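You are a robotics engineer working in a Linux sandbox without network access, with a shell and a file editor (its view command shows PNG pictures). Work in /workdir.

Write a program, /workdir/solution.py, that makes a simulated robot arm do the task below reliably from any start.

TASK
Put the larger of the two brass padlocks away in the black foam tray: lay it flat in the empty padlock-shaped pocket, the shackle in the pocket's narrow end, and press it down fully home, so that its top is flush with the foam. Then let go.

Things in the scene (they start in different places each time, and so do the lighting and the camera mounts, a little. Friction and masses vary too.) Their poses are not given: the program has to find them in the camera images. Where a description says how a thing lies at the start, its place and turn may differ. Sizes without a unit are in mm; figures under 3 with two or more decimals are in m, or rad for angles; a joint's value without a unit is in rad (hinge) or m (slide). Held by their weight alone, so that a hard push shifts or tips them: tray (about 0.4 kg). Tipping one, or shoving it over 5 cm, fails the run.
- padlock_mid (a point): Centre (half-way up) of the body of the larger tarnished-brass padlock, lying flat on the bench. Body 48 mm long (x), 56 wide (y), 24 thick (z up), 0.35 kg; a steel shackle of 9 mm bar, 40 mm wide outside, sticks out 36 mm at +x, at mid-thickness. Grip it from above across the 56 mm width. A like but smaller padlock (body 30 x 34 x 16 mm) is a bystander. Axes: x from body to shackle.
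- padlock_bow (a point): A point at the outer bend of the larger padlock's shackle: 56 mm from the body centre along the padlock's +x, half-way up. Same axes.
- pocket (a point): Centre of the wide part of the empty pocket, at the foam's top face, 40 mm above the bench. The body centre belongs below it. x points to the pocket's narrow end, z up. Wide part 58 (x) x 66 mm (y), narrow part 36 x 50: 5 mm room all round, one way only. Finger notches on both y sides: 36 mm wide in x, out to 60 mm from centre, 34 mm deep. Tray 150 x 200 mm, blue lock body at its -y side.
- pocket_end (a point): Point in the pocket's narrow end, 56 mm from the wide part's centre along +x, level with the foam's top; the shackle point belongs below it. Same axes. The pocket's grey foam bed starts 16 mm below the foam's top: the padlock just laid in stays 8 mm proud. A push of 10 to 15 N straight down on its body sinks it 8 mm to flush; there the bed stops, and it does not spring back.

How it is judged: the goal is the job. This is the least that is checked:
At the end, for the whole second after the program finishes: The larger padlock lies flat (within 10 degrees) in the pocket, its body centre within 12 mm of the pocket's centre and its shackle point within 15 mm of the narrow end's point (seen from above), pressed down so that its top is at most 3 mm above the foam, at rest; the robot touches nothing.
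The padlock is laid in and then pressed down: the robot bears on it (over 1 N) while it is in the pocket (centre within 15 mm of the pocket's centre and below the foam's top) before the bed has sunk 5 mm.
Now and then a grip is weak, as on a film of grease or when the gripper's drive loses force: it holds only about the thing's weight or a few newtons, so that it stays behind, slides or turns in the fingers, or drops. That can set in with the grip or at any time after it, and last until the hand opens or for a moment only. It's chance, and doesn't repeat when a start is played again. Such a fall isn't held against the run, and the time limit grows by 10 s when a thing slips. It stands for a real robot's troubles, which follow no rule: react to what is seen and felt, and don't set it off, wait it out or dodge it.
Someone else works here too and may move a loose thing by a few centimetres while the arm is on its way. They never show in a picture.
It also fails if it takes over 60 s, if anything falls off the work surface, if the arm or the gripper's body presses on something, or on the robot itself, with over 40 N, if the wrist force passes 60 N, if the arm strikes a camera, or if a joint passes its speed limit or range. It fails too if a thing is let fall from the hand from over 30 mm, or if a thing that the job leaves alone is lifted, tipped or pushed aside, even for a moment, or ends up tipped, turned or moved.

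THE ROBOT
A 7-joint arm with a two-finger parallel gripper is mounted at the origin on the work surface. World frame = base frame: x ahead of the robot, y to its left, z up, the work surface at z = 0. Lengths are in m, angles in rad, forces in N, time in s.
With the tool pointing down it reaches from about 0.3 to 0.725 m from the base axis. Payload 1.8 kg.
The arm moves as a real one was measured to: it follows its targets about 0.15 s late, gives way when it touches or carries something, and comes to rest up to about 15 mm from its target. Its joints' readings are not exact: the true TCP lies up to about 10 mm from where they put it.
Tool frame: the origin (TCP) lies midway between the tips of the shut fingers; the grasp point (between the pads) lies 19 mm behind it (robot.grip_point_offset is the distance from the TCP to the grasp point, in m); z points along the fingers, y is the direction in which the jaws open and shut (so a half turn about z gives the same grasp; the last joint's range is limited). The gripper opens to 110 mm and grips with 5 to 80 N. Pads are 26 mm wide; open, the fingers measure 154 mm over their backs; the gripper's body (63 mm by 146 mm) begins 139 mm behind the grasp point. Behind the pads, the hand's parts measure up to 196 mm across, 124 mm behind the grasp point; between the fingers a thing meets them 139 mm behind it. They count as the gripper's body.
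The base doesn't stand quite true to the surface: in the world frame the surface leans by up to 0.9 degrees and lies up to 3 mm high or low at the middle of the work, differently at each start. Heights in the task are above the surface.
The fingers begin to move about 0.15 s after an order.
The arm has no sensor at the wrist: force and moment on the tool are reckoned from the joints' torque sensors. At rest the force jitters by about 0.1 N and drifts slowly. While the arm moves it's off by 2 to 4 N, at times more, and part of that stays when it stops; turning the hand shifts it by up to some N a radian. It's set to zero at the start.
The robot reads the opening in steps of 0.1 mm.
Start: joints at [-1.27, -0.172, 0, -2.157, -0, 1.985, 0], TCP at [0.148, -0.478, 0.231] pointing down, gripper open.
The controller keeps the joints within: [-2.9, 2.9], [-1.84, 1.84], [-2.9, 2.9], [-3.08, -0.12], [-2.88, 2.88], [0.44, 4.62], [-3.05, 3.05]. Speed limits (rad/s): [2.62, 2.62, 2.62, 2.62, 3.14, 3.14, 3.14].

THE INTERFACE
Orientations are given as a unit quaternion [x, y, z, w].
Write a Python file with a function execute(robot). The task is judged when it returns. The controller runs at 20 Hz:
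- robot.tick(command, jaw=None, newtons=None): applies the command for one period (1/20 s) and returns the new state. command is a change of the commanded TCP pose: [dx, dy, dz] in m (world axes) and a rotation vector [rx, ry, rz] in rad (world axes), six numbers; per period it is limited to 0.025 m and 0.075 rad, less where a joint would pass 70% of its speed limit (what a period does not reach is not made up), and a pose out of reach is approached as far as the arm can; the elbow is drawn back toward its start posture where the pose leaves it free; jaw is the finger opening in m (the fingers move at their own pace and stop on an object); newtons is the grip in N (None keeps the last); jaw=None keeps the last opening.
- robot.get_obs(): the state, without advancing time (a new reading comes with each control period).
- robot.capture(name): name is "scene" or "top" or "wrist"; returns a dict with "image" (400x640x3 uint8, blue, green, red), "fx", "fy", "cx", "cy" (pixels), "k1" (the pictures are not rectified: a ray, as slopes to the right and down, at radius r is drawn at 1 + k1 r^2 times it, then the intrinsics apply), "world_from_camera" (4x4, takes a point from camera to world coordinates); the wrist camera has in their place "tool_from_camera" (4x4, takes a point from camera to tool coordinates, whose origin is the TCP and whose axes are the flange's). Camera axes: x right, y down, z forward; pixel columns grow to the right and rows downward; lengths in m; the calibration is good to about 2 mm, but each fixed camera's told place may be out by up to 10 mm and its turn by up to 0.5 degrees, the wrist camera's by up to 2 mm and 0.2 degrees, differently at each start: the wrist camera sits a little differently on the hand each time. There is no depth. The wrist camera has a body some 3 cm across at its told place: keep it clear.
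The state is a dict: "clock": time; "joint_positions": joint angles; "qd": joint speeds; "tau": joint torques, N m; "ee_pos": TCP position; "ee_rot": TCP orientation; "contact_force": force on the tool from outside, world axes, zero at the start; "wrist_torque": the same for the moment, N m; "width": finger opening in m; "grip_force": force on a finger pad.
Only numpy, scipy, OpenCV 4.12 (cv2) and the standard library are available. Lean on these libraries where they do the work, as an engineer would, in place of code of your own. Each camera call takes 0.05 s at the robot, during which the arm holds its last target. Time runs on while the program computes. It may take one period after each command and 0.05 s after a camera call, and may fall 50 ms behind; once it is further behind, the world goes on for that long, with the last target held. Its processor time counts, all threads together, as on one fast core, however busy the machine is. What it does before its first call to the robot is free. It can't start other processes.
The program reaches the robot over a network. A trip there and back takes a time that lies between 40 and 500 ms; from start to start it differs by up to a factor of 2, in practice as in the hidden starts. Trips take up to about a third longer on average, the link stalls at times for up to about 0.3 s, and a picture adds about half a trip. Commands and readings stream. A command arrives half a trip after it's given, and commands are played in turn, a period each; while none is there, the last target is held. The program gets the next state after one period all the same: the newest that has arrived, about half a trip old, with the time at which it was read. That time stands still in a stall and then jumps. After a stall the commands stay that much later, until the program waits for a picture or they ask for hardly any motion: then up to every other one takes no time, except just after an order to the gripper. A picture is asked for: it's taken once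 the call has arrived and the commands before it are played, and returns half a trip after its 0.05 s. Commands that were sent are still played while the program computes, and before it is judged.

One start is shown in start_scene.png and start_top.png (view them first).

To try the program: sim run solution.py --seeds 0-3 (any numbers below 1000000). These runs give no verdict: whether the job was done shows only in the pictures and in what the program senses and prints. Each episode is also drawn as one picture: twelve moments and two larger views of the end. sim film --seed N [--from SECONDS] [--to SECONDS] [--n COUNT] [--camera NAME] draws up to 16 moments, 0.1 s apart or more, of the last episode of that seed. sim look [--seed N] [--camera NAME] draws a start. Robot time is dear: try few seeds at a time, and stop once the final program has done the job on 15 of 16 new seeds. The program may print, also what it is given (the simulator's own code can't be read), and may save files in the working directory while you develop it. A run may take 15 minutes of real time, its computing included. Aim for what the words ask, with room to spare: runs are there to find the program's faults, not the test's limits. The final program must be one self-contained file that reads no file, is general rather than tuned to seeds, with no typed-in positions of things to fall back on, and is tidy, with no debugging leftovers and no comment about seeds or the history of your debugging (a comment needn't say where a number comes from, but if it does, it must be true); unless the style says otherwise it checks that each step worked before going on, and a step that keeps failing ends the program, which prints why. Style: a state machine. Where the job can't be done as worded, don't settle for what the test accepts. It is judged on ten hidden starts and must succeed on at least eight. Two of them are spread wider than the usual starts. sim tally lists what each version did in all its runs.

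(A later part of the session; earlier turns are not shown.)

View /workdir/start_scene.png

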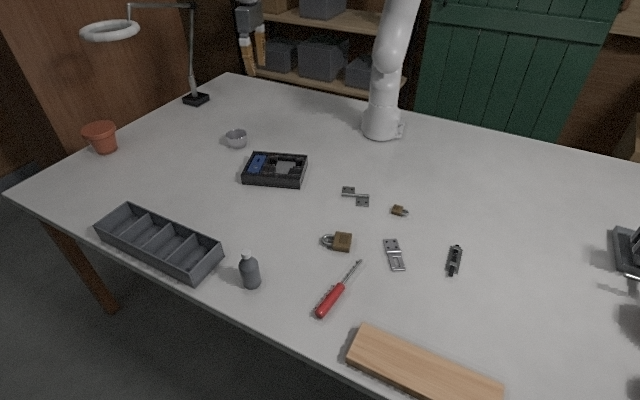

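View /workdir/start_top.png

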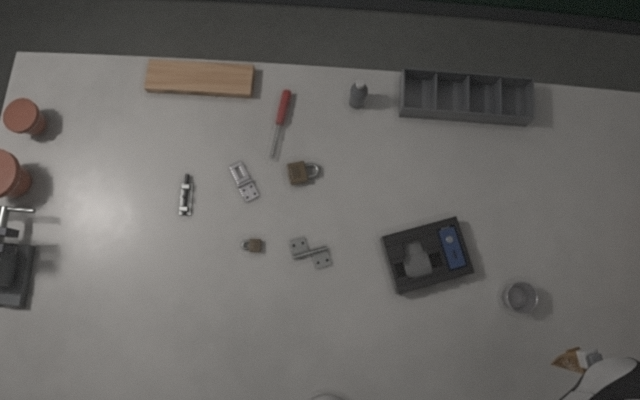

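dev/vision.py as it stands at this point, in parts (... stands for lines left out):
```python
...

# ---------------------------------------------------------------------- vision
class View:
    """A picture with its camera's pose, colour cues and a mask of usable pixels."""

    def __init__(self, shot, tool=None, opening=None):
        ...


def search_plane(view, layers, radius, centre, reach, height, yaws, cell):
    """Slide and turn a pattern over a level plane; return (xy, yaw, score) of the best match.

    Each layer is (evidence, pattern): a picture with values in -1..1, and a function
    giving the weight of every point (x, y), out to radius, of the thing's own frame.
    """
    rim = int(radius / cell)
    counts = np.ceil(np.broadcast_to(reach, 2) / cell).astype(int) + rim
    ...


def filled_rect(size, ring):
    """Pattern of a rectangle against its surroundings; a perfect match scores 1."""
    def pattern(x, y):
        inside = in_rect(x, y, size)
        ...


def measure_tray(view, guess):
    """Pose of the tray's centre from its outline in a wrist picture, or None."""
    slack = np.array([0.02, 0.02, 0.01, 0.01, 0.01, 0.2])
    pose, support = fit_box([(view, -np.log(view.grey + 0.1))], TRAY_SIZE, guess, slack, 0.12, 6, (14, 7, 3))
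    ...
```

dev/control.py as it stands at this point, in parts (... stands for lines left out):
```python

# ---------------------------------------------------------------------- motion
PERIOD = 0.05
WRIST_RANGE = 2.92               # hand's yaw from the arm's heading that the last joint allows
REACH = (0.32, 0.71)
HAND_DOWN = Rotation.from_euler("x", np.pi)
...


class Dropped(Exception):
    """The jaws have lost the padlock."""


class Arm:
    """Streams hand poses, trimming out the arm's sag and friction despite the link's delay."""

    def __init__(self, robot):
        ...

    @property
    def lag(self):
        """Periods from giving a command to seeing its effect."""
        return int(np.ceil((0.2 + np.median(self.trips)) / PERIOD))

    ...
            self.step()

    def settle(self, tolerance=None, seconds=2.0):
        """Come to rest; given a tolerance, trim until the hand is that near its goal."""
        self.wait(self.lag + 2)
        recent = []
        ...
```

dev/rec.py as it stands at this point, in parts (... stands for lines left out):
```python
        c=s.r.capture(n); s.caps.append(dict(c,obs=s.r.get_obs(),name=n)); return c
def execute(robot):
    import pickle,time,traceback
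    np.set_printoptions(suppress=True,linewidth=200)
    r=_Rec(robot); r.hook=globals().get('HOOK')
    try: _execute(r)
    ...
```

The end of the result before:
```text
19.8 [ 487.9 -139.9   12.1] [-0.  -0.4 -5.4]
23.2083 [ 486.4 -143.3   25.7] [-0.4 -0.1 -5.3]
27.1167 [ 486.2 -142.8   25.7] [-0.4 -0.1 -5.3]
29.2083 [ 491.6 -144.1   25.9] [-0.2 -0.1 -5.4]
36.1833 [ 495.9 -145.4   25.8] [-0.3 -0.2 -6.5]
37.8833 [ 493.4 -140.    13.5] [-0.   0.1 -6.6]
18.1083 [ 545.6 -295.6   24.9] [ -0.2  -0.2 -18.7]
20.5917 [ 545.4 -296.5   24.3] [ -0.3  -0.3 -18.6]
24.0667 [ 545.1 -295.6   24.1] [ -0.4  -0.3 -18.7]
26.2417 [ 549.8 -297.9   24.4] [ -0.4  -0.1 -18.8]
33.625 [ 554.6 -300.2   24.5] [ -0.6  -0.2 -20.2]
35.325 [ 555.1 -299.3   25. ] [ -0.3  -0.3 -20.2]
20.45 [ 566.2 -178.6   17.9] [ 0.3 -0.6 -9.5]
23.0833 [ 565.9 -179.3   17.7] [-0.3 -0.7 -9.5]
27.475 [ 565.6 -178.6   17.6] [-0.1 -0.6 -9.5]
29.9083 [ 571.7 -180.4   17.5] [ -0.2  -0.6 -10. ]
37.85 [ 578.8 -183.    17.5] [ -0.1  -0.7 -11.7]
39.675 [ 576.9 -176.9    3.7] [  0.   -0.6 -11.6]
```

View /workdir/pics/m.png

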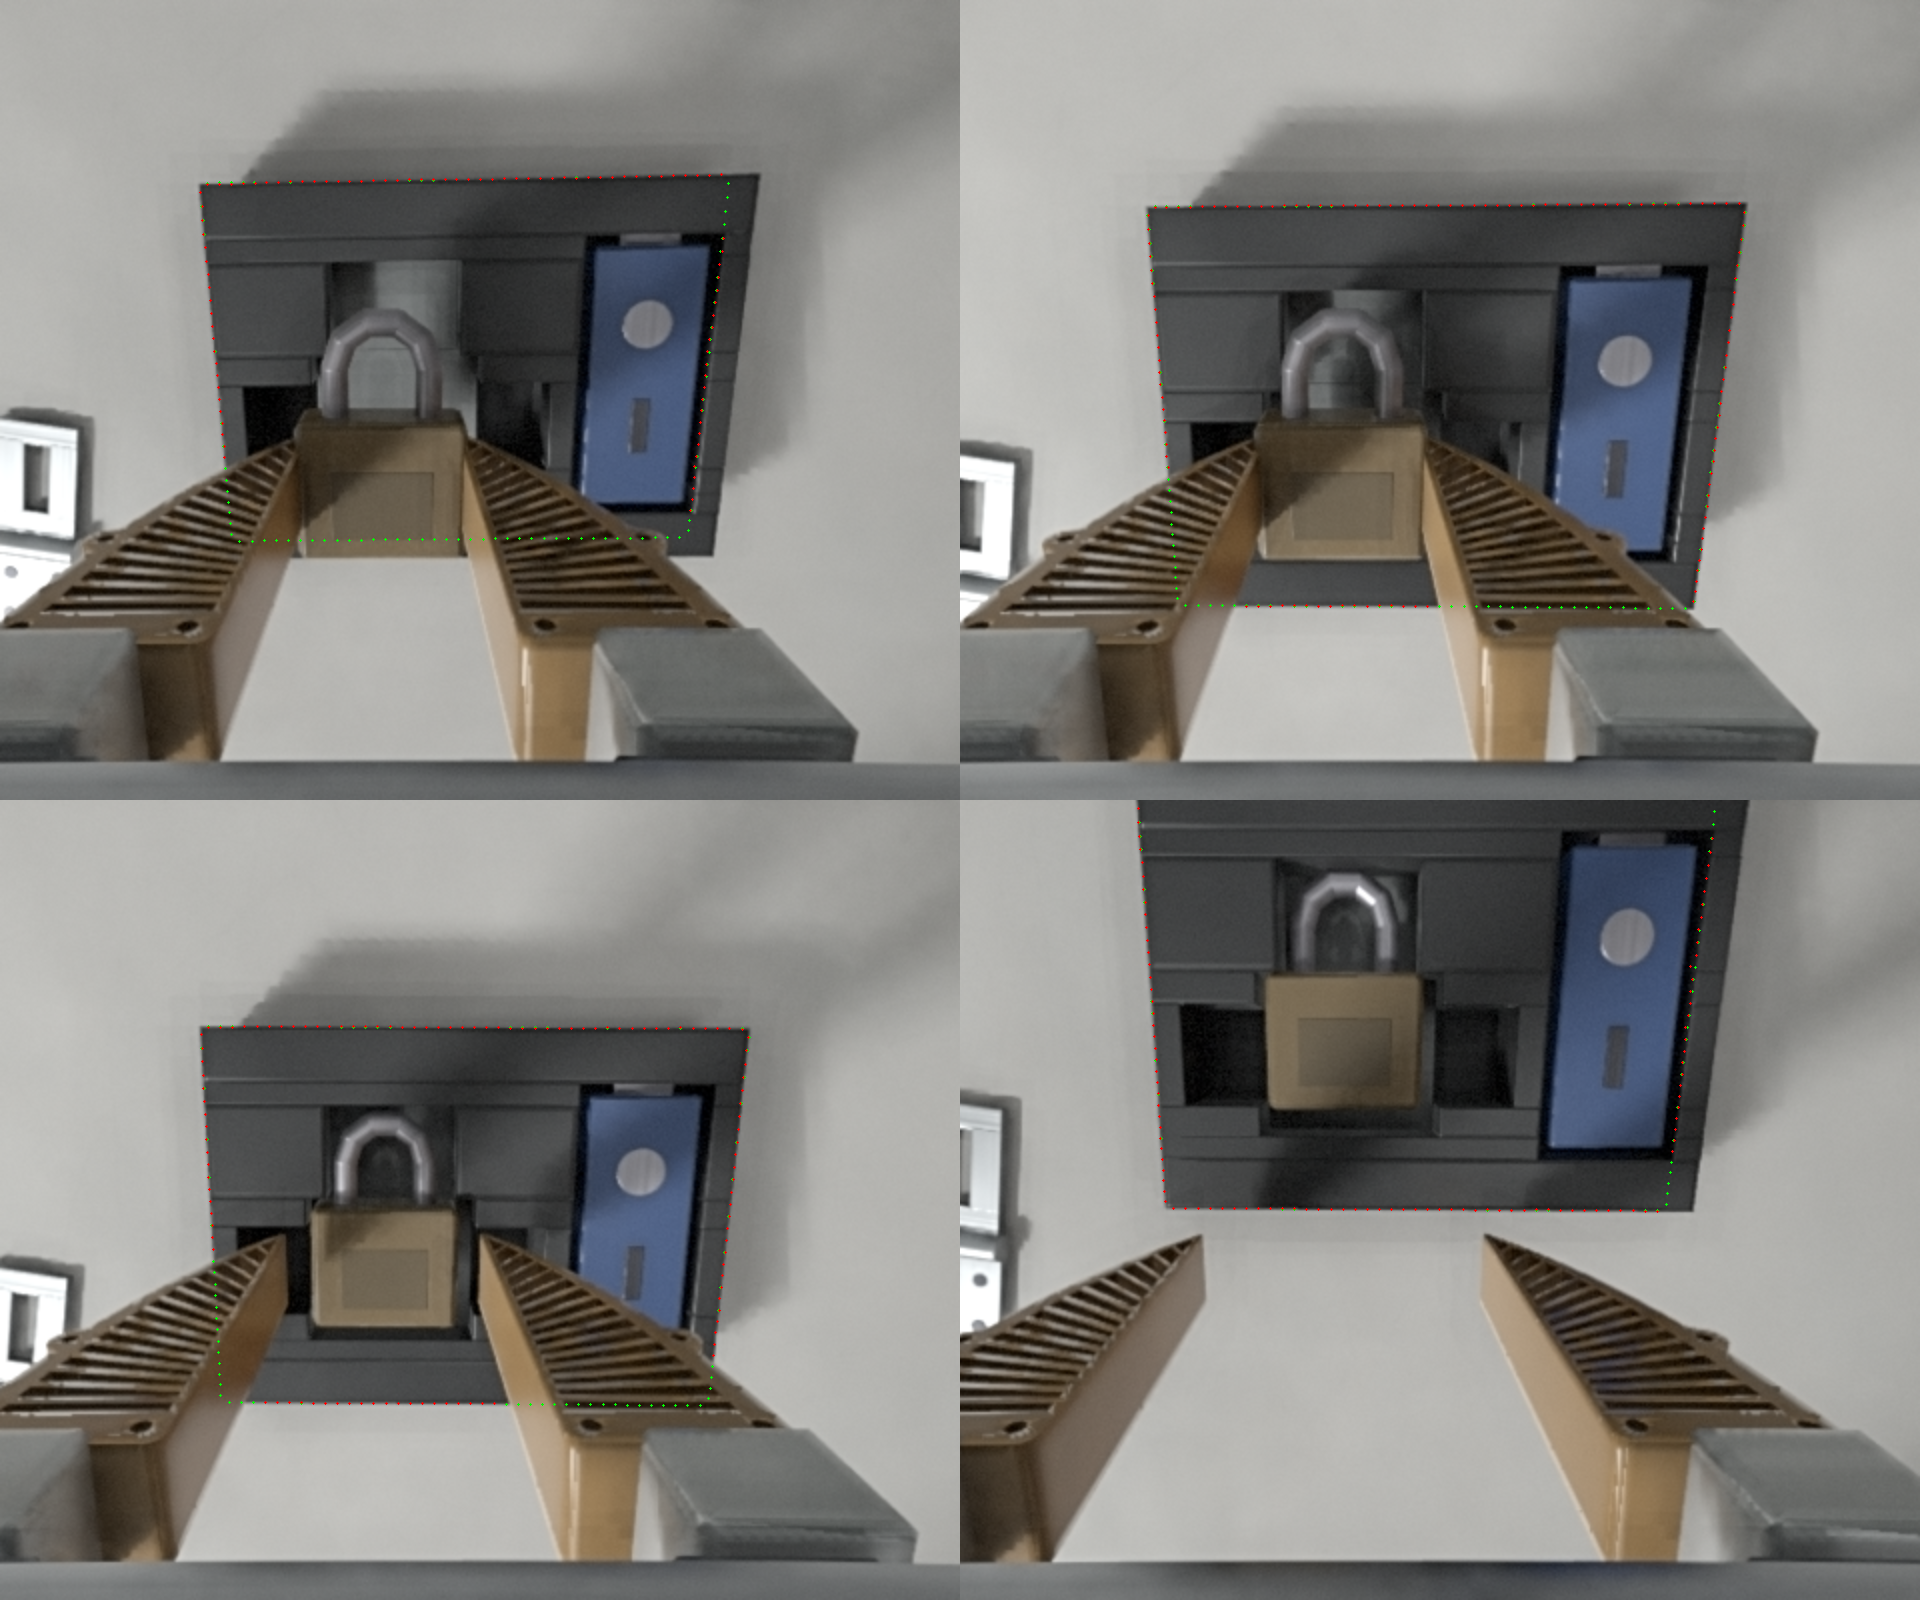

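```bash
cd /workdir; cat > solution.py <<'E'
"""Lay the larger brass padlock in the foam tray's pocket and press it flush.

The top camera gives rough poses. The wrist camera refines them by fitting box
outlines to its pictures, so that the hand is placed relative to what it sees.
A state machine runs the job; every state checks its result and names the next.
"""
import itertools
from collections import Counter
from dataclasses import dataclass

import cv2
import numpy as np
from scipy.ndimage import map_coordinates
from scipy.optimize import least_squares
from scipy.spatial.transform import Rotation

cv2.setNumThreads(1)

# -------------------------------------------------------------------- geometry
LOCK_SIZE = np.array([0.048, 0.056, 0.024])
LOCK_OUTLINE = np.array([0.0475, 0.0555, 0.017])     # the box that its rounded body looks like
SHACKLE_REACH = 0.060                                # from the body's centre
SHACKLE_WIDTH = 0.040
SHACKLE_BAR = 0.009
TRAY_SIZE = np.array([0.150, 0.200, 0.040])
POCKET_IN_TRAY = np.array([-0.018, 0.030, 0.020])    # from the tray's centre
BLUE_IN_TRAY = np.array([0.0, -0.065])
BLUE_SIZE = np.array([0.100, 0.040])
BED_DEPTH = 0.016
HALF_THICK = LOCK_SIZE[2] / 2
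UP = np.array([0.0, 0.0, 1.0])


def wrap(angle):
    return (angle + np.pi) % (2 * np.pi) - np.pi


def box_corners(size):
    return np.array(list(itertools.product((-0.5, 0.5), repeat=3))) * size


def in_rect(x, y, size, centre=(0.0, 0.0)):
    return (np.abs(x - centre[0]) < size[0] / 2) & (np.abs(y - centre[1]) < size[1] / 2)


@dataclass
class Pose:
    pos: np.ndarray
    rot: Rotation

    @staticmethod
    def flat(pos=(0.0, 0.0, 0.0), yaw=0.0):
        return Pose(np.array(pos, float), Rotation.from_euler("z", yaw))

    def apply(self, points):
        return self.rot.apply(points) + self.pos

    def inv(self):
        return Pose(-self.rot.inv().apply(self.pos), self.rot.inv())

    def __mul__(self, other):
        return Pose(self.apply(other.pos), self.rot * other.rot)

    @property
    def yaw(self):
        x, y, _ = self.rot.apply([1.0, 0.0, 0.0])
        return np.arctan2(y, x)


# ---------------------------------------------------------------------- vision
# How far a fit may stray from its guess: x, y, z and the turns about them, in the thing's frame.
TRAY_SLACK = np.array([0.02, 0.02, 0.01, 0.01, 0.01, 0.2])
KNOWN_HEIGHT = np.array([0.01, 0.01, 0.0003, 0.01, 0.01, 0.3])
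LYING_FLAT = np.array([0.01, 0.01, 0.01, 0.01, 0.01, 0.3])
IN_JAWS = np.array([0.01, 0.001, 0.0002, 0.005, 0.005, 0.02])


class View:
    """A picture with its camera's pose, colour cues and a mask of usable pixels."""

    def __init__(self, shot, tool=None, opening=None):
        self.focal = np.array([shot["fx"], shot["fy"]])
        self.centre = np.array([shot["cx"], shot["cy"]])
        self.k1 = shot["k1"]
        self.tool = tool
        mount = np.array(shot["world_from_camera" if tool is None else "tool_from_camera"])
        camera = Pose(mount[:3, 3], Rotation.from_matrix(mount[:3, :3]))
        self.from_world = (camera if tool is None else tool * camera).inv()
        self.usable = np.ones(shot["image"].shape[:2], np.uint8)
        if tool is not None:
            self._hide_hand(opening)

        # Colours are taken relative to the bench, which is the picture's brighter half.
        image = cv2.GaussianBlur(shot["image"].astype(np.float32), (0, 0), 0.8)
        sample = image[::6, ::6][self.usable[::6, ::6] > 0]
        level = sample.sum(axis=1)
        bench = np.median(sample[level >= np.median(level)], axis=0)
        blue, green, red = cv2.split(image / bench.astype(np.float32))
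        self.grey = (blue + green + red) / 3
        self.brass = np.minimum(red - blue, 1.7 * (green - blue)) / (self.grey + 0.1)
        self.blue = (blue - red) / (self.grey + 0.1)

    def project(self, points):
        local = self.from_world.apply(points)
        slope = np.clip(local[:, :2] / np.maximum(local[:, 2:], 1e-3), -1.5, 1.5)
        return slope * (1 + self.k1 * (slope ** 2).sum(axis=1, keepdims=True)) * self.focal + self.centre

    def hide(self, points):
        hull = cv2.convexHull(np.round(self.project(points)).astype(np.int32))
        cv2.fillConvexPoly(self.usable, hull, 0)
        cv2.polylines(self.usable, [hull], True, 0, 6)

    def _hide_hand(self, opening):
        for side in (-1, 1):
            finger = [(x, side * (opening / 2 + y), z)
                      for z, thickness in ((0, 0.002), (-0.080, 0.031), (-0.125, 0.038))
                      for x in (-0.013, 0.013) for y in (0, thickness)]
            carriage = box_corners([0.030, 0.060, 0.040]) + [0, side * (opening / 2 + 0.036), -0.140]
            self.hide(self.tool.apply(finger))
            self.hide(self.tool.apply(carriage))
        self.hide(self.tool.apply(box_corners([0.054, 0.300, 0.002]) + [0, 0, -0.160]))

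    def sees(self, pixels):
        return map_coordinates(self.usable, [pixels[..., 1], pixels[..., 0]], order=0) > 0


def values_at(cue, pixels):
    return map_coordinates(cue, [pixels[..., 1], pixels[..., 0]], order=1, mode="nearest")


def search_plane(view, layers, radius, centre, reach, height, yaws, cell):
    """Slide and turn a pattern over a level plane; return (xy, yaw, score) of the best match.

    Each layer is (evidence, pattern): a picture with values in -1..1, and a function
    giving the weight of every point (x, y), out to radius, of the thing's own frame.
    """
    rim = int(radius / cell)
    counts = np.ceil(np.broadcast_to(reach, 2) / cell).astype(int) + rim
    xs, ys = (centre[k] + cell * np.arange(-counts[k], counts[k] + 1) for k in (0, 1))
    grid = np.stack(np.meshgrid(xs, ys, [height], indexing="ij"), axis=-1).reshape(-1, 3)
    pixels = view.project(grid).reshape(len(xs), len(ys), 2).astype(np.float32)
    planes = [cv2.remap((evidence * view.usable).astype(np.float32), pixels, None, cv2.INTER_LINEAR)
              for evidence, _ in layers]
    dx, dy = cell * np.mgrid[-rim:rim + 1, -rim:rim + 1]
    best = (None, 0.0, -np.inf)
    for yaw in yaws:
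        x, y = dx * np.cos(yaw) + dy * np.sin(yaw), dy * np.cos(yaw) - dx * np.sin(yaw)
        score = sum(cv2.matchTemplate(plane, pattern(x, y).astype(np.float32), cv2.TM_CCORR)
                    for plane, (_, pattern) in zip(planes, layers))
        _, peak, _, (col, row) = cv2.minMaxLoc(score)
        if peak > best[2]:
            best = (np.array([xs[row + rim], ys[col + rim]]), yaw, peak)
    return best


def filled_rect(size, ring):
    """Pattern of a rectangle against its surroundings; a perfect match scores 1."""
    def pattern(x, y):
        inside = in_rect(x, y, size)
        around = in_rect(x, y, size[:2] + 2 * ring) & ~inside
        return 0.5 * inside / inside.sum() - 0.5 * around / around.sum()
    return pattern


def outline_samples(view, pose, size, spacing):
    """Points on a box's silhouette edges, in its own frame, with their outward picture normals."""
    corners = box_corners(size)
    pixels = view.project(pose.apply(corners))
    ring = cv2.convexHull(pixels.astype(np.float32), returnPoints=False).ravel()
    points, normals = [np.empty((0, 3))], [np.empty((0, 2))]
    for a, b in zip(ring, np.roll(ring, -1)):
        along = pixels[b] - pixels[a]
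        length = np.linalg.norm(along)
        if length < 10:
            continue
        normal = np.array([along[1], -along[0]]) / length
        normal *= np.sign(normal @ (pixels[a] - pixels.mean(axis=0)))
        share = np.linspace(4 / length, 1 - 4 / length, max(2, int(length / spacing)))
        points.append(corners[a] + share[:, None] * (corners[b] - corners[a]))
        normals.append(np.tile(normal, (len(share), 1)))
    return np.vstack(points), np.vstack(normals)


def find_edges(view, cue, pixels, normals, span, contrast):
    """Along each normal, the pixel where the cue falls most steeply; and which are visible and found."""
    offsets = np.arange(-span, span + 0.25, 0.5)
    lines = pixels[:, None] + offsets[:, None] * normals[:, None]
    fall = values_at(cue, lines - normals[:, None]) - values_at(cue, lines + normals[:, None])
    fall[~view.sees(lines)] = 0
    best = np.clip(fall.argmax(axis=1), 1, len(offsets) - 2)
    before, peak, after = (fall[np.arange(len(best)), best + k] for k in (-1, 0, 1))
    shift = np.clip(0.25 * (after - before) / np.maximum(2 * peak - before - after, 1e-6), -0.5, 0.5)
    visible = view.sees(pixels - 2 * normals) & view.sees(pixels + 2 * normals)
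    return pixels + (offsets[best] + shift)[:, None] * normals, visible, visible & (peak > contrast)


def fit_box(sightings, size, guess, slack, contrast, spacing, spans):
    """Fit a box's silhouette to a cue's edges in one or more (view, cue) sightings.

    Returns the pose and the share of the visible outline that lies on an edge.
    """
    def pose_of(step):
        return guess * Pose(step[:3], Rotation.from_rotvec(step[3:]))

    def misses(step):
        pose = pose_of(step)
        return np.concatenate([((view.project(pose.apply(points)) - edges) * normals).sum(axis=1)
                               for view, points, normals, edges in matches])

    def cost(step):
        """Cauchy-weighted edge misses, and a plain pull toward the guess."""
        miss = misses(step)
        return np.r_[np.sign(miss) * scale * np.sqrt(np.log1p((miss / scale) ** 2)), step / slack]

    step = np.zeros(6)
    for span in spans:
        matches, visible_count, scale = [], 0, max(0.6, span / 5)
        pose = pose_of(step)
        for view, cue in sightings:
            points, normals = outline_samples(view, pose, size, spacing)
            if len(points) == 0:
                continue
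            edges, visible, found = find_edges(view, cue, view.project(pose.apply(points)), normals, span, contrast)
            visible_count += visible.sum()
            if found.any():
                matches.append((view, points[found], normals[found], edges[found]))
        if sum(len(match[1]) for match in matches) < 12:
            return guess, 0.0
        step = least_squares(cost, step, x_scale=[1e-3] * 3 + [2e-2] * 3, max_nfev=8, ftol=1e-3).x
    return pose_of(step), (np.abs(misses(step)) < 1.5).sum() / visible_count


def spot_tray(view, centre, reach, yaws):
    """Rough pose of the tray's centre, a dark slab with the blue lock body at one side, or None."""
    def blue_patch(x, y):
        patch = in_rect(x, y, BLUE_SIZE, BLUE_IN_TRAY)
        return 0.5 * patch / patch.sum()

    blue = np.clip((view.blue - 0.1) / 0.15, 0, 1)
    dark = np.maximum(np.clip((0.55 - view.grey) / 0.15, -1, 1), 2 * blue - 1)
    layers = [(dark, filled_rect(TRAY_SIZE, 0.016)), (blue, blue_patch)]
    xy, yaw, score = search_plane(view, layers, 0.15, centre, reach, TRAY_SIZE[2], yaws, 0.005)
    return Pose.flat([*xy, TRAY_SIZE[2] / 2], yaw) if score > 0.45 else None


def locate_tray(view, near):
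    """Pose of the tray's centre from its outline in a wrist picture, or None."""
    guess = spot_tray(view, near.pos, 0.08, near.yaw + np.radians(np.arange(-24, 25, 4)))
    if guess is None:
        return None
    # Whatever is darker than the foam counts as foam, so that gaps in the tray make no edges.
    rim = [(x, y, TRAY_SIZE[2] / 2) for x in (-0.062, 0.062) for y in np.linspace(-0.085, 0.085, 12)]
    pixels = view.project(guess.apply(rim))
    seen = view.sees(pixels)
    if not seen.any():
        return None
    cue = -np.log(np.maximum(view.grey, 0.9 * np.median(values_at(view.grey, pixels[seen]))) + 0.1)
    pose, support = fit_box([(view, cue)], TRAY_SIZE, guess, TRAY_SLACK, 0.08, 6, (14, 7, 3))
    return pose if support > 0.65 else None


def fit_lock(views, guess, slack, spans=(8, 4, 3)):
    return fit_box([(view, view.brass) for view in views], LOCK_OUTLINE, guess, slack, 0.04, 3, spans)


def shackle_evidence(view, pose):
    """How well the picture's edges follow both sides of the shackle of a padlock at this pose."""
    bend = (SHACKLE_WIDTH - SHACKLE_BAR) / 2
    angles = np.linspace(-np.pi / 2, np.pi / 2, 13)
    outward = np.c_[np.cos(angles), np.sin(angles), 0 * angles]
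    line = bend * outward + [SHACKLE_REACH - SHACKLE_WIDTH / 2, 0, 0]
    legs = np.array([[x, side * bend, 0] for side in (-1, 1) for x in (0.031, 0.034, 0.037)])
    line, outward = np.vstack([line, legs]), np.vstack([outward, legs * [0, 1 / bend, 0]])
    across = np.linspace(-0.8, 0.8, 13) * SHACKLE_BAR
    points = line[:, None] + across[:, None] * outward[:, None]
    pixels = view.project(pose.apply(points.reshape(-1, 3))).reshape(len(line), len(across), 2)
    seen = view.sees(pixels).all(axis=1)
    if seen.sum() < 6:
        return 0.0
    change = np.abs(np.diff(np.log(values_at(view.grey, pixels[seen]) + 0.1), axis=1))
    inner, outer = np.split(change, 2, axis=1)
    return np.percentile(np.minimum(inner.sum(axis=1), outer.sum(axis=1)), 30)


def locate_lock(view, centre, reach, height):
    """Pose of the larger padlock, taken to lie flat with its centre at the height, or None."""
    close_up = view.tool is not None
    layers = [(np.clip((view.brass - 0.12) / 0.06, -1, 1), filled_rect(LOCK_SIZE, 0.012))]
    xy, yaw, score = search_plane(view, layers, 0.056, centre, reach, height + LOCK_OUTLINE[2] / 2,
                                  np.radians(np.arange(0, 180, 10)), 0.003 if close_up else 0.004)
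    if score < 0.6:
        return None
    spans = (8, 4, 3) if close_up else (3, 2)
    pose, _ = fit_lock([view], Pose.flat([*xy, height], yaw), KNOWN_HEIGHT, spans)
    turns = [pose * Pose.flat(yaw=k * np.pi / 2) for k in range(4)]
    pose = max(turns, key=lambda turn: shackle_evidence(view, turn))
    return fit_lock([view], pose, KNOWN_HEIGHT, spans[1:])[0]


# ---------------------------------------------------------------------- motion
PERIOD = 0.05
WRIST_RANGE = 2.92               # hand's yaw from the arm's heading that the last joint allows
WRIST_PLAY = (0.008, 0.028)      # outward drift and lean that friction causes when sinking turns to rising
REACH = (0.32, 0.71)
HAND_DOWN = Rotation.from_euler("x", np.pi)
TRIM_LIMIT = np.array([0.03, 0.03, 0.03, 0.06, 0.06, 0.06])
ALL_AXES = np.ones(6)
SIDEWAYS = np.array([1.0, 1.0, 0.0, 1.0, 1.0, 1.0])


def heading(pos):
    return np.arctan2(pos[1], pos[0])


def stance(pos, yaw):
    """A hand pose as [x, y, z, lean about x, lean about y, yaw]: upright, within the wrist's range."""
    twist = np.clip(wrap(yaw - heading(pos)), -WRIST_RANGE, WRIST_RANGE)
    return np.r_[pos, 0.0, 0.0, heading(pos) + twist]


def hand_rotation(values):
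    return Rotation.from_rotvec([values[3], values[4], 0]) * Rotation.from_euler("z", values[5]) * HAND_DOWN


class Dropped(Exception):
    """The jaws have lost the padlock."""


class Arm:
    """Streams hand poses, trimming out the arm's sag and friction despite the link's delay."""

    def __init__(self, robot):
        self.robot = robot
        self.state = robot.get_obs()
        self.goal = stance(self.tool.pos, self.tool.yaw)
        self.trim = np.zeros(6)
        self.sent = [self.goal.copy()]
        self.readings = [self.state]
        self.trips = []
        self.fresh = True
        self.holding = False

    @property
    def tool(self):
        return Pose(np.array(self.state["ee_pos"]), Rotation.from_quat(self.state["ee_rot"]))

    @property
    def lag(self):
        """Periods from giving a command to seeing its effect."""
        return int(np.ceil((0.2 + np.median(self.trips or [0.2])) / PERIOD))

    def support(self, count=3):
        """Upward force on the hand, averaged over the last readings."""
        return np.mean([state["contact_force"][2] for state in self.readings[-count:]])

    def recent_travel(self):
        return self.tool.pos - self.readings[-3:][0]["ee_pos"]

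    def error(self):
        return np.r_[self.goal[:3] - self.tool.pos, (hand_rotation(self.goal) * self.tool.rot.inv()).as_rotvec()]

    def on_its_way(self):
        """The part of the commanded motion that the readings can't show yet."""
        return self.sent[-1] - self.sent[-1 - self.lag:][0]

    def step(self, trim_axes=None, jaw=None, newtons=None):
        if trim_axes is not None and self.fresh:
            left = self.error() - self.on_its_way() - (self.goal + self.trim - self.sent[-1])
            self.trim = np.clip(self.trim + 0.3 * trim_axes * left, -TRIM_LIMIT, TRIM_LIMIT)
        target, last = self.goal + self.trim, self.sent[-1]
        turn = (hand_rotation(target) * hand_rotation(last).inv()).as_rotvec()
        self.sent.append(target)
        self._read(self.robot.tick(np.r_[target[:3] - last[:3], turn], jaw=jaw, newtons=newtons))

    def _read(self, state):
        self.fresh = state["clock"] > self.state["clock"]
        self.state = state
        if self.fresh:
            self.readings.append(state)
        if self.holding and state["width"] < 0.045:
            self.holding = False
            raise Dropped

    def wait(self, periods):
        for _ in range(periods):
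            self.step()

    def move(self, target, speed=0.42, accel=0.9):
        """Glide to a stance, on an arc round the base."""
        start, end = (np.r_[np.hypot(*s[:2]), heading(s), s[2:]] for s in (self.goal, target))
        way = end - start
        length = np.linalg.norm(way[:3] * [1, max(start[0], end[0]), 1])
        turn = max(np.linalg.norm(way[3:]), abs(way[5] - way[1]))
        seconds = max(1.5 * length / speed, np.sqrt(6 * length / accel), 1.1 * turn, np.sqrt(1.2 * turn), 0.15)
        for share in np.linspace(0, 1, int(seconds / PERIOD) + 2)[1:]:
            radius, angle, *rest = start + way * share ** 2 * (3 - 2 * share)
            self.goal = np.r_[radius * np.cos(angle), radius * np.sin(angle), rest]
            self.step()

    def settle(self, tolerance=None, seconds=2.0):
        """Come to rest; given a tolerance, trim until the hand is that near its goal."""
        self.wait(self.lag)
        for _ in range(int(seconds / PERIOD)):
            self.step(None if tolerance is None else ALL_AXES)
            error = self.error()
            still = self.fresh and np.linalg.norm(self.recent_travel()) < 0.0007
            near = tolerance is None or (np.linalg.norm(error[:2]) < tolerance and abs(error[2]) < 2 * tolerance
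                                         and np.linalg.norm(error[3:]) < 12 * tolerance)
            if still and near:
                break

    def lower(self, height, speed, limit):
        """Sink to the height, or until stopped by the limit force; return the force met."""
        rest = self.support(6)
        floor, waited = height - 0.02, 0
        while waited < 3 * self.lag:
            force = self.support() - rest
            stopped = self.recent_travel()[2] > -speed * PERIOD
            if self.tool.pos[2] < height + 0.001 or force > (limit if stopped else limit + 6):
                break
            left = min(self.tool.pos[2] + self.on_its_way()[2] - height, self.goal[2] - floor)
            advance = np.clip(left, 0, speed * PERIOD) * self.fresh
            self.goal[2] -= advance
            waited = waited + 1 if advance < 1e-4 else 0
            self.step(SIDEWAYS if force < 4 else None)
        return self.support() - rest

    def ease(self):
        """Stop pushing: aim no lower than the hand has come."""
        self.move(np.r_[self.goal[:2], max(self.goal[2], self.tool.pos[2]), self.goal[3:]])

    def rise(self, height):
        """Go straight up after sinking, first taking up the play in the wrist."""
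        cos, sin = self.goal[:2] / np.hypot(*self.goal[:2])
        drift, lean = WRIST_PLAY
        self.move(self.goal + [-drift * cos, -drift * sin, 0.003, -lean * sin, lean * cos, 0])
        self.move(np.r_[self.goal[:2], height, self.goal[3:]], accel=0.6)

    def set_jaws(self, opening, newtons=None):
        """Order an opening and wait until the fingers have stopped."""
        self.step(jaw=opening, newtons=newtons)
        self.wait(self.lag + 2)
        for _ in range(40):
            self.step()
            if self.fresh and np.ptp([state["width"] for state in self.readings[-3:]]) < 0.0005:
                break

    def look(self, camera="wrist"):
        before = self.state["clock"]
        shot = self.robot.capture(camera)
        self._read(self.robot.get_obs())
        self.trips.append(np.clip((self.state["clock"] - before - PERIOD) / 1.5, 0.04, 0.6))
        self.sent += [self.sent[-1]] * self.lag
        return View(shot, self.tool, self.state["width"]) if camera == "wrist" else View(shot)


# --------------------------------------------------------------- state machine
WORK_CENTRE, WORK_REACH = (0.5, 0.0), (0.28, 0.6)    # the part of the bench that is searched
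OPEN_WIDE, OPEN_TO_GRASP, OPEN_IN_POCKET = 0.105, 0.072, 0.066
GRIP_FORCE = 50.0
GRASP_DEPTH = 0.0075             # fingertips below the padlock's centre
CARRY_HEIGHT = 0.078
TOUCH_FORCE = 6.0
PRESS_FORCE = 20.0
MAX_FAILURES = 4                 # of any one state


class GiveUp(Exception):
    """A step keeps failing."""


class Job:
    """Each state is a method that returns the next state, or None when the job is done."""

    def __init__(self, robot):
        self.arm = Arm(robot)
        self.home = self.arm.goal.copy()
        self.failures = Counter()
        self.state = self.scan
        self.tray = None         # pose of the tray's centre
        self.lock = None         # pose of the padlock where it was last seen lying
        self.held = None         # pose of the padlock in the tool's frame
        self.flip = 0.0          # the hand's yaw from the padlock's: none or a half turn
        self.far_view = None     # the first of the two pictures that give the padlock's height
        self.rest = None         # the stance at which the padlock was taken off the bench

    def run(self):
        while self.state is not None:
            print(f"{self.arm.state['clock']:5.1f} s  {self.state.__name__}")
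            try:
                self.state = self.state()
            except Dropped:
                self.state = self.failed("the padlock slipped out of the jaws", self.search)

    def failed(self, reason, remedy):
        name = self.state.__name__
        self.failures[name] += 1
        if self.failures[name] >= MAX_FAILURES:
            raise GiveUp(f"{name} keeps failing: {reason}")
        print(f"         {reason}")
        return remedy

    # What is known
    @property
    def pocket(self):
        return self.tray * Pose.flat(POCKET_IN_TRAY)

    def over_tray(self, pos):
        x, y, _ = self.tray.inv().apply(pos)
        return in_rect(x, y, TRAY_SIZE + 0.02)

    def in_pocket(self, lock):
        placed = self.pocket.inv() * lock
        return np.abs(placed.pos[:2]).max() < 0.007 and abs(placed.yaw) < 0.17

    def choose_flip(self):
        """Of the two ways round to grip the padlock, the one the wrist can both pick and place."""
        def overturn(pose, flip):
            return max(0.0, abs(wrap(pose.yaw + flip - heading(pose.pos))) - WRIST_RANGE)

        self.flip = min((0.0, np.pi), key=lambda flip: overturn(self.lock, flip) + 3 * overturn(self.pocket, flip)
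                        + 0.02 * (flip != self.flip))

    def above_lock(self, height):
        return stance(self.lock.pos + height * UP, self.lock.yaw + self.flip)

    def above_pocket(self, gap):
        """The stance that holds the padlock this far above the foam.

        A grip that is off centre is shared between the padlock's room in the pocket and the fingers' in the notches.
        """
        hand = self.pocket * self.held.inv()
        xy = 0.6 * hand.pos[:2] + 0.4 * self.pocket.pos[:2]
        return stance([*xy, self.pocket.pos[2] + gap + HALF_THICK + self.held.pos[2]], hand.yaw)

    def held_firmly(self, view):
        """Whether the padlock still sits in the jaws as it was gripped."""
        pose, support = fit_lock([view], view.tool * self.held, IN_JAWS)
        shift = np.linalg.norm((view.tool.inv() * pose).pos - self.held.pos)
        print('held',shift,support,shackle_evidence(view,pose),self.arm.state["grip_force"]) #DEV
        return shift < 0.0025 and support > 0.5

    # States
    def scan(self):
        """Find the tray and the padlock from above, with the arm out of the way."""
        self.arm.move(self.home)
        self.arm.settle()
        view = self.arm.look("top")
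        self.tray = spot_tray(view, WORK_CENTRE, WORK_REACH, np.radians(np.arange(0, 360, 6)))
        self.lock = locate_lock(view, WORK_CENTRE, WORK_REACH, HALF_THICK)
        if self.tray is None or self.lock is None:
            return self.failed("the top camera doesn't show both the tray and the padlock", self.scan)
        return self.survey

    def survey(self):
        """Look at the padlock from a little way off, with the hand turned to grip it."""
        self.choose_flip()
        target = self.above_lock(0.1)
        hand = Pose.flat(target[:3], target[5])
        spots = hand.apply([[-0.07, 0, 0], [-0.03, 0.065, 0], [-0.03, -0.065, 0]])
        spot = min(spots, key=lambda p: max(0.0, REACH[0] - np.hypot(*p[:2]), np.hypot(*p[:2]) - REACH[1]))
        twist = np.clip(target[5] - heading(spot), -WRIST_RANGE, WRIST_RANGE)
        self.arm.move(stance(spot, heading(spot) + twist))
        self.arm.settle()
        self.far_view = self.arm.look()
        lock = locate_lock(self.far_view, self.lock.pos, 0.09, self.lock.pos[2])
        if lock is None:
            return self.failed("the padlock isn't where it was", self.search)
        print('lock',lock.pos*1e3,np.degrees(lock.yaw),np.degrees(self.lock.yaw),self.flip) #DEV
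        self.lock = lock
        self.choose_flip()
        if abs(self.above_lock(0)[5] - target[5]) > 0.5:
            return self.failed("the padlock points another way", self.survey)
        return self.approach

    def approach(self):
        """Look again from just above it; the two pictures together give its height."""
        self.arm.step(jaw=OPEN_TO_GRASP)
        self.arm.move(self.above_lock(0.042))
        self.arm.settle()
        view = self.arm.look()
        near = locate_lock(view, self.lock.pos, 0.07, self.lock.pos[2])
        if near is None:
            return self.failed("the padlock isn't under the hand", self.search)
        lock, support = fit_lock([self.far_view, view], near, LYING_FLAT, (12, 6, 3))
        print('lock',near.pos*1e3,lock.pos*1e3,np.degrees(lock.yaw),support) #DEV
        moved = np.linalg.norm(near.pos - self.lock.pos) > 0.012 or abs(wrap(near.yaw - self.lock.yaw)) > 0.15
        if moved or support < 0.4:
            self.lock = near
            return self.failed("the two pictures of the padlock disagree", self.survey)
        self.lock = lock
        return self.grasp

    def grasp(self):
        arm = self.arm
        arm.move(self.above_lock(HALF_THICK + 0.010))
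        arm.settle(0.0015, 1.5)
        height = self.lock.pos[2] - GRASP_DEPTH
        if arm.lower(height, 0.035, TOUCH_FORCE) > TOUCH_FORCE:
            arm.ease()
        if arm.tool.pos[2] > height + 0.010:
            arm.rise(self.lock.pos[2] + 0.06)
            return self.failed("the fingers met something on the way down", self.survey)
        arm.set_jaws(0.0, GRIP_FORCE)
        view = arm.look()
        pose, support = fit_lock([view], self.lock, KNOWN_HEIGHT)
        self.held = view.tool.inv() * pose
        print('grasp',self.held.pos*1e3,np.degrees(self.held.rot.as_euler('xyz')),support,arm.state["width"],arm.state["grip_force"],arm.error()*1e3) #DEV
        if abs(arm.state["width"] - LOCK_SIZE[1]) > 0.006 or support < 0.5 or abs(self.held.pos[0]) > 0.006:
            return self.failed("the jaws aren't squarely on the padlock", self.let_go)
        if not self.over_tray(self.lock.pos):
            self.rest = np.r_[arm.goal[:2], arm.tool.pos[2], arm.goal[3:]]
        arm.holding = True
        return self.lift

    def lift(self):
        self.arm.rise(max(CARRY_HEIGHT, self.arm.goal[2] + 0.035))
        self.arm.settle()
        if not self.held_firmly(self.arm.look()):
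            return self.failed("the padlock has shifted in the jaws", self.set_down)
        return self.carry

    def carry(self):
        target = self.above_pocket(0.0)
        target[2] = CARRY_HEIGHT
        self.arm.move(target, speed=0.35, accel=0.7)
        self.arm.settle()
        return self.aim

    def aim(self):
        """Look and correct until the padlock hangs just above the pocket."""
        arm = self.arm
        for _ in range(4):
            view = arm.look()
            if not self.held_firmly(view):
                return self.failed("the padlock has shifted in the jaws", self.set_down)
            view.hide((view.tool * self.held).apply(box_corners(LOCK_SIZE + [0.038, 0.002, 0]) + [0.018, 0, 0]))
            tray = locate_tray(view, self.tray)
            if tray is None:
                arm.move(stance([*arm.goal[:2], arm.goal[2] + 0.03], arm.goal[5]))
                arm.settle()
                return self.failed("the tray's outline isn't clear", self.aim)
            self.tray = tray
            target = self.above_pocket(0.008)
            off = target[:3] - arm.tool.pos
            print('tray',tray.pos*1e3,np.degrees(tray.yaw),off*1e3) #DEV
            if np.linalg.norm(off[:2]) < 0.002 and abs(off[2]) < 0.005 and abs(wrap(target[5] - arm.tool.yaw)) < 0.03:
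                arm.goal[[0, 1, 5]] = target[[0, 1, 5]]
                return self.lay
            arm.move(target, accel=0.4)
            arm.settle(0.0013, 1.5)
        return self.failed("the hand won't come to rest over the pocket", self.aim)

    def lay(self):
        arm = self.arm
        on_bed = self.above_pocket(-BED_DEPTH)[2]
        force = arm.lower(on_bed - 0.003, 0.022, TOUCH_FORCE)
        proud = arm.tool.pos[2] - on_bed
        print('lay',proud*1e3,force,arm.error()*1e3) #DEV
        arm.ease()
        if proud > 0.010:
            arm.rise(self.above_pocket(0.015)[2])
            arm.settle()
            return self.failed("the padlock caught on the pocket's rim", self.aim)
        arm.holding = False
        arm.set_jaws(OPEN_IN_POCKET)
        arm.rise(self.pocket.pos[2] + 0.03)
        return self.check_laid

    def seen_in_pocket(self, top_height):
        """Whether a new picture shows the padlock in the pocket, given its top's height over the foam."""
        self.arm.settle()
        view = self.arm.look()
        self.tray = locate_tray(view, self.tray) or self.tray
        lock = locate_lock(view, self.pocket.pos, 0.04, self.pocket.pos[2] + top_height - HALF_THICK)
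        if lock is None:
            return False
        p=self.pocket.inv()*lock; print('placed',p.pos*1e3,np.degrees(p.yaw),'tray',self.tray.pos*1e3,np.degrees(self.tray.yaw)) #DEV
        self.lock = lock
        return self.in_pocket(lock)

    def check_laid(self):
        if not self.seen_in_pocket(LOCK_SIZE[2] - BED_DEPTH):
            return self.failed("the padlock doesn't lie in the pocket", self.search)
        return self.press

    def press(self):
        """Push on the middle of the body with shut fingers until the bed stops."""
        arm = self.arm
        foam = self.pocket.pos[2]
        arm.step(jaw=0.0, newtons=20.0)
        arm.move(stance([*self.lock.pos[:2], foam + 0.024], arm.goal[5]))
        arm.settle(0.003, 1.0)
        force = arm.lower(foam - 0.010, 0.018, PRESS_FORCE)
        arm.wait(arm.lag)
        proud = arm.tool.pos[2] - foam
        print(f"         pushed with {force:.0f} N; fingertips {1000 * proud:+.1f} mm from the foam's top")
        arm.ease()
        arm.rise(foam + 0.035)
        arm.set_jaws(OPEN_WIDE)
        if proud > 0.012:
            return self.failed("the padlock rests on the rim", self.search)
        if proud > 0.0035 or force < 0.8 * PRESS_FORCE:
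            return self.failed("the padlock hasn't gone fully home", self.check_laid)
        return self.check_home

    def check_home(self):
        if not self.seen_in_pocket(0.0):
            return self.failed("the padlock doesn't lie in the pocket", self.search)
        print("The padlock lies flush in its pocket.")
        return None

    def set_down(self):
        """Put a badly held padlock back where it was taken from, to grip it afresh."""
        arm = self.arm
        if np.linalg.norm(arm.goal[:2] - self.rest[:2]) > 0.02:
            arm.move(np.r_[arm.goal[:2], CARRY_HEIGHT + 0.02, arm.goal[3:]])
        arm.move(np.r_[self.rest[:2], arm.goal[2], self.rest[3:]], speed=0.35, accel=0.7)
        arm.wait(arm.lag)
        arm.lower(self.rest[2], 0.04, TOUCH_FORCE)
        arm.ease()
        return self.let_go

    def let_go(self):
        self.arm.holding = False
        self.arm.set_jaws(OPEN_TO_GRASP)
        self.arm.rise(self.arm.goal[2] + 0.05)
        return self.search

    def search(self):
        """Look for the padlock round the place where the hand last had it."""
        arm = self.arm
        last = arm.tool.pos
        arm.step(jaw=OPEN_WIDE)
        arm.move(np.r_[arm.goal[:2], max(arm.goal[2], CARRY_HEIGHT), arm.goal[3:]])
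        twist = np.clip(arm.goal[5] - heading(last), -WRIST_RANGE, WRIST_RANGE)
        arm.move(stance([*last[:2], 0.16], heading(last) + twist))
        arm.settle()
        view = arm.look()
        lock = locate_lock(view, last, 0.2, HALF_THICK)
        if lock is not None and self.over_tray(lock.pos):
            self.tray = locate_tray(view, self.tray) or self.tray
            lock = locate_lock(view, lock.pos, 0.05, self.pocket.pos[2] + HALF_THICK / 2)
        if lock is None:
            return self.failed("the padlock isn't near the hand", self.scan)
        self.lock = lock
        return self.survey


def execute(robot):
    job = Job(robot)
    try:
        job.run()
    except GiveUp as reason:
        print(f"Stopped: {reason}")
E
cat > dev/go.sh <<'E'
#!/bin/bash
# usage: go.sh seeds [hookfile]
cat solution.py $2 dev/rec.py | sed 's/suppress=True,/suppress=True,precision=1,/' > dev/run.py; sim run dev/run.py --seeds $1
E
chmod +x dev/go.sh; dev/go.sh 6-9
```

```text
seed 6: stopped at 60.00 s: out of time (60.0 s, 0.11 s of it while the program computed)
  peaks (forces smoothed over 0.04 s; joint_speed as a share of its limit): {'wrist_N': 8.87, 'joint_speed': 0.42}
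  printed:
      0.0 s  scan
      0.8 s  survey
    lock [576.3 178.9  12.1] -61.06050712090062 -60.38265746995611 0.0
      5.4 s  approach
    lock [573.  179.8  12.2] [574.1 178.1  16.9] -60.60021301341971 0.6644736842105263
      7.2 s  grasp
    grasp [-1.2  0.1 -6.6] [179.8  -0.3  -1. ] 0.7358490566037735 0.053694000000000006 49.98472097103331 [ 0.6  0.1 -2.2 -0.8  2.3 -0. ]
     11.2 s  lift
    held 0.00017419852538559742 0.7058823529411765 0.79821277 49.98462775261771
     13.1 s  carry
     15.2 s  aim
    held 0.002648986078433257 0.5490196078431373 0.32290173 49.98471780341845
             the padlock has shifted in the jaws
     15.6 s  set_down
     21.0 s  let_go
     22.7 s  search
     24.8 s  survey
    lock [577.  178.4  12.1] -61.24380459917484 -60.28631827690572 0.0
     26.4 s  approach
    lock [574.  180.2  12.2] [575.5 178.   17.8] -60.760601516347684 0.6973684210526315
     28.1 s  grasp
    grasp [-0.7 -0.1 -7.6] [180.   -0.3  -0.2] 0.7692307692307693 0.053694000000000006 49.9708694958008 [ 0.1 -0.  -1.9 -0.3 -0.5 -0.3]
     33.1 s  lift
    held 6.544367904909116e-05 0.7169811320754716 0.823383 49.97291881047204
     35.0 s  carry
     37.1 s  aim
    held 0.000993180843860224 0.7843137254901961 0.37645945 49.972878494936595
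    tray [ 486.6 -143.7   26.2] -5.27947719923276 [  7.4  -8.  -14.9]
    held 0.002627751812719576 0.5686274509803921 0.6691278 49.97273091829811
             the padlock has shifted in the jaws
     40.2 s  set_down
     46.0 s  let_go
     47.8 s  search
     49.9 s  survey
    lock [577.6 178.6  12. ] -60.55234049683912 -60.787389615599125 0.0
     51.5 s  approach
    lock [574.8 180.4  12.1] [576.1 178.4  17.6] -61.204230094423394 0.7333333333333333
     53.1 s  grasp
    grasp [-1.1  0.1 -7.8] [179.7  -0.3   0.1] 0.7692307692307693 0.053694000000000006 49.97066408130195 [-0.1 -0.  -0.6 -0.1  0.6 -0. ]
     57.5 s  lift
    held 7.054961091110282e-05 0.6862745098039216 0.8593716 49.97344112988685
     59.4 s  carry
seed 7: ran (30.96 s, 0.25 s of it while the program computed)
  peaks (forces smoothed over 0.04 s; joint_speed as a share of its limit): {'wrist_N': 24.56, 'joint_speed': 0.23}
  printed:
      0.0 s  scan
      0.8 s  survey
    lock [451.7 177.7  12.1] 100.67423488886023 99.09406271259343 0.0
      5.0 s  approach
    lock [452.3 177.2  12.3] [452.  178.   14.7] 100.62581419079498 0.9315068493150684
      6.7 s  grasp
    grasp [ 0.4 -1.2 -7. ] [-180.     0.3   -0.1] 0.8888888888888888 0.053808 49.933792957890546 [-0.9  0.1 -2.3  2.8  2.  -1.1]
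     10.1 s  lift
    held 0.0003008359323267723 0.9444444444444444 0.8116445 49.89873596045072
     12.3 s  carry
     15.1 s  aim
    held 0.0016847438894275234 0.5686274509803921 0.80271286 49.89858450448082
    tray [ 598.7 -267.4   21.2] -12.181116505964493 [  1.2  -6.7 -19.8]
    held 0.001999165637081662 0.6862745098039216 0.6930298 49.898578533902764
    tray [ 597.6 -267.9   21. ] -12.101992841135823 [-1.4 -0.5 -0.1]
     18.0 s  lay
    lay -0.7998709291149354 6.355098144692288 [-2.3  1.  -7.6 -1.2 -1.1  0. ]
     21.8 s  check_laid
    placed [ 1.3 -1.2 -4.2] 0.5385858901693793 tray [ 598.  -268.3   21.2] -12.182770575370132
     22.5 s  press
             pushed with 21 N; fingertips -1.3 mm from the foam's top
     28.9 s  check_home
    placed [  1.7  -1.9 -12.1] 0.6172742767084001 tray [ 598.8 -268.9   20.9] -12.414888126164758
    The padlock lies flush in its pocket.
    /workdir/data/r_921760802.pkl
seed 8: ran (53.24 s, 0.3 s of it while the program computed)
  peaks (forces smoothed over 0.04 s; joint_speed as a share of its limit): {'wrist_N': 25.38, 'joint_speed': 0.22}; upsets: ['padlock was moved 16 mm at 4.4 s']
  printed:
      0.0 s  scan
      0.8 s  survey
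    lock [464.  304.3  12. ] 121.68842889907783 120.27372356369524 0.0
      5.6 s  approach
    lock [464.5 304.5  12. ] [464.4 304.3  11.7] 122.07745404773905 0.8601398601398601
      7.3 s  grasp
    grasp [ 0.9 -1.1 -7.1] [-179.9    0.1   -0.4] 0.8214285714285714 0.053694000000000006 49.99046700322651 [-0.3 -0.3 -3.7 -0.1  1.9  6.7]
     10.8 s  lift
    held 0.0003131878156836122 0.9107142857142857 0.68039376 49.98750292164004
     12.6 s  carry
     15.9 s  aim
    held 0.0005331324792170747 0.5 0.7340272 49.98731926481014
             the padlock has shifted in the jaws
     16.3 s  set_down
     22.5 s  let_go
     24.0 s  search
     26.0 s  survey
    lock [465.  302.1  11.9] 121.86012701304867 122.36769855358177 0.0
     27.4 s  approach
    lock [465.  303.2  12.1] [465.1 302.2  10.2] 122.13752374098539 0.9133333333333333
     28.9 s  grasp
    grasp [ 0.3 -1.1 -7. ] [-179.8   -0.1   -0.2] 0.6415094339622641 0.053808 49.978878967795026 [-0.4 -0.8 -0.7 -0.5 -2.   0.3]
     33.2 s  lift
    held 0.00039926953494351576 0.7547169811320755 0.66490024 49.96667268168494
     35.0 s  carry
     38.3 s  aim
    held 0.0011631121254336951 0.7115384615384616 0.61865383 49.966571824716084
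    tray [ 621.5 -250.6   22.5] 13.436647545921732 [  0.8  -6.7 -17.1]
    held 0.0016807784200359261 1.0 0.59873503 49.96671560728487
    tray [ 621.4 -252.    21.5] 13.553308817372285 [-0.4 -1.5 -0.6]
     40.9 s  lay
    lay -2.1478830255201067 1.6916345933796753 [-1.2  0.6 -0.5 -0.4 -3.2 -0. ]
     44.1 s  check_laid
    placed [ 1.1 -3.8 -3.9] -0.03606396142354708 tray [ 620.9 -251.2   21.9] 13.432082357293066
     44.8 s  press
             pushed with 21 N; fingertips -0.9 mm from the foam's top
     51.1 s  check_home
    placed [  2.2  -1.3 -11.9] 0.6933223680440391 tray [ 620.9 -251.2   22. ] 13.404651608715104
    The padlock lies flush in its pocket.
    /workdir/data/r_921763228.pkl
seed 9: stopped at 60.00 s: out of time (60.0 s, 0.28 s of it while the program computed)
  peaks (forces smoothed over 0.04 s; joint_speed as a share of its limit): {'wrist_N': 4.7, 'joint_speed': 0.4}; upsets: ['padlock was moved 22 mm at 5.1 s']
  printed:
      0.0 s  scan
      0.9 s  survey
    lock [505.4 382.1  11.9] -66.90415319091065 -68.85037981662046 0.0
      7.0 s  approach
    lock [504.2 382.4  11.8] [504.9 382.1  12.6] -67.0814910159205 0.847682119205298
      8.8 s  grasp
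    grasp [-1.3 -1.  -7.9] [-179.7   -0.2   -0.7] 0.5 0.053694000000000006 49.98679830445326 [ 0.8  0.7 -1.2 -0.6  0.6  0.1]
     13.6 s  lift
    held 2.249470315251374e-05 0.4423076923076923 0.52285653 49.98514687329589
             the padlock has shifted in the jaws
     15.5 s  set_down
     19.4 s  let_go
     21.0 s  search
     23.1 s  survey
    lock [506.1 382.9  11.8] -66.57591933244989 -67.08849187313179 0.0
     24.9 s  approach
    lock [504.6 383.3  11.7] [505.3 382.6  13.6] -66.55532372561495 0.8145695364238411
     26.6 s  grasp
    grasp [-0.6  0.4 -7.2] [-179.9   -0.2   -0.3] 0.5660377358490566 0.053694000000000006 49.99272695171726 [-0.1 -0.1 -5.4  0.1 -0.6 -0. ]
     31.8 s  lift
    held 0.00025497258393170535 0.5 0.52495694 50.00667258886324
             the padlock has shifted in the jaws
     33.7 s  set_down
     37.6 s  let_go
     39.2 s  search
     41.3 s  survey
    lock [506.9 383.3  11.9] -66.79928027426413 -66.83146324182093 0.0
     43.1 s  approach
    lock [505.4 383.6  11.8] [506.2 383.   13.6] -66.46650535672923 0.7866666666666666
     44.8 s  grasp
    grasp [-0.5  1.1 -7.5] [-180.     0.    -0.1] 0.5283018867924528 0.052554000000000003 50.023761274052276 [ 0.  -0.3 -4.6 -1.4 -0.2  0.3]
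     48.6 s  lift
    held 0.000448985864688326 0.5576923076923077 0.54919654 49.99596028416022
     50.6 s  carry
     54.3 s  aim
    held 0.0005169105087785407 0.6666666666666666 0.6192123 49.99605545396548
    tray [ 504.4 -273.5   24.1] 13.111184188174082 [  0.9 -18.3 -19.4]
    held 0.000486383156713801 0.7692307692307693 0.5511402 49.99614962497674
    tray [ 504.3 -273.6   24.1] 13.265338634058542 [-0.5 -0.9  0.2]
     57.6 s  lay
    lay 1.47215222542503 6.036555897865263 [-0.7  0.6 -7.6  1.9  2.3  0.2]
seed 6 drawn, picture: /workdir/pics/film_10_6.png
seed 7 drawn, picture: /workdir/pics/film_10_7.png
seed 8 drawn, picture: /workdir/pics/film_10_8.png
seed 9 drawn, picture: /workdir/pics/film_10_9.png
4 run
```

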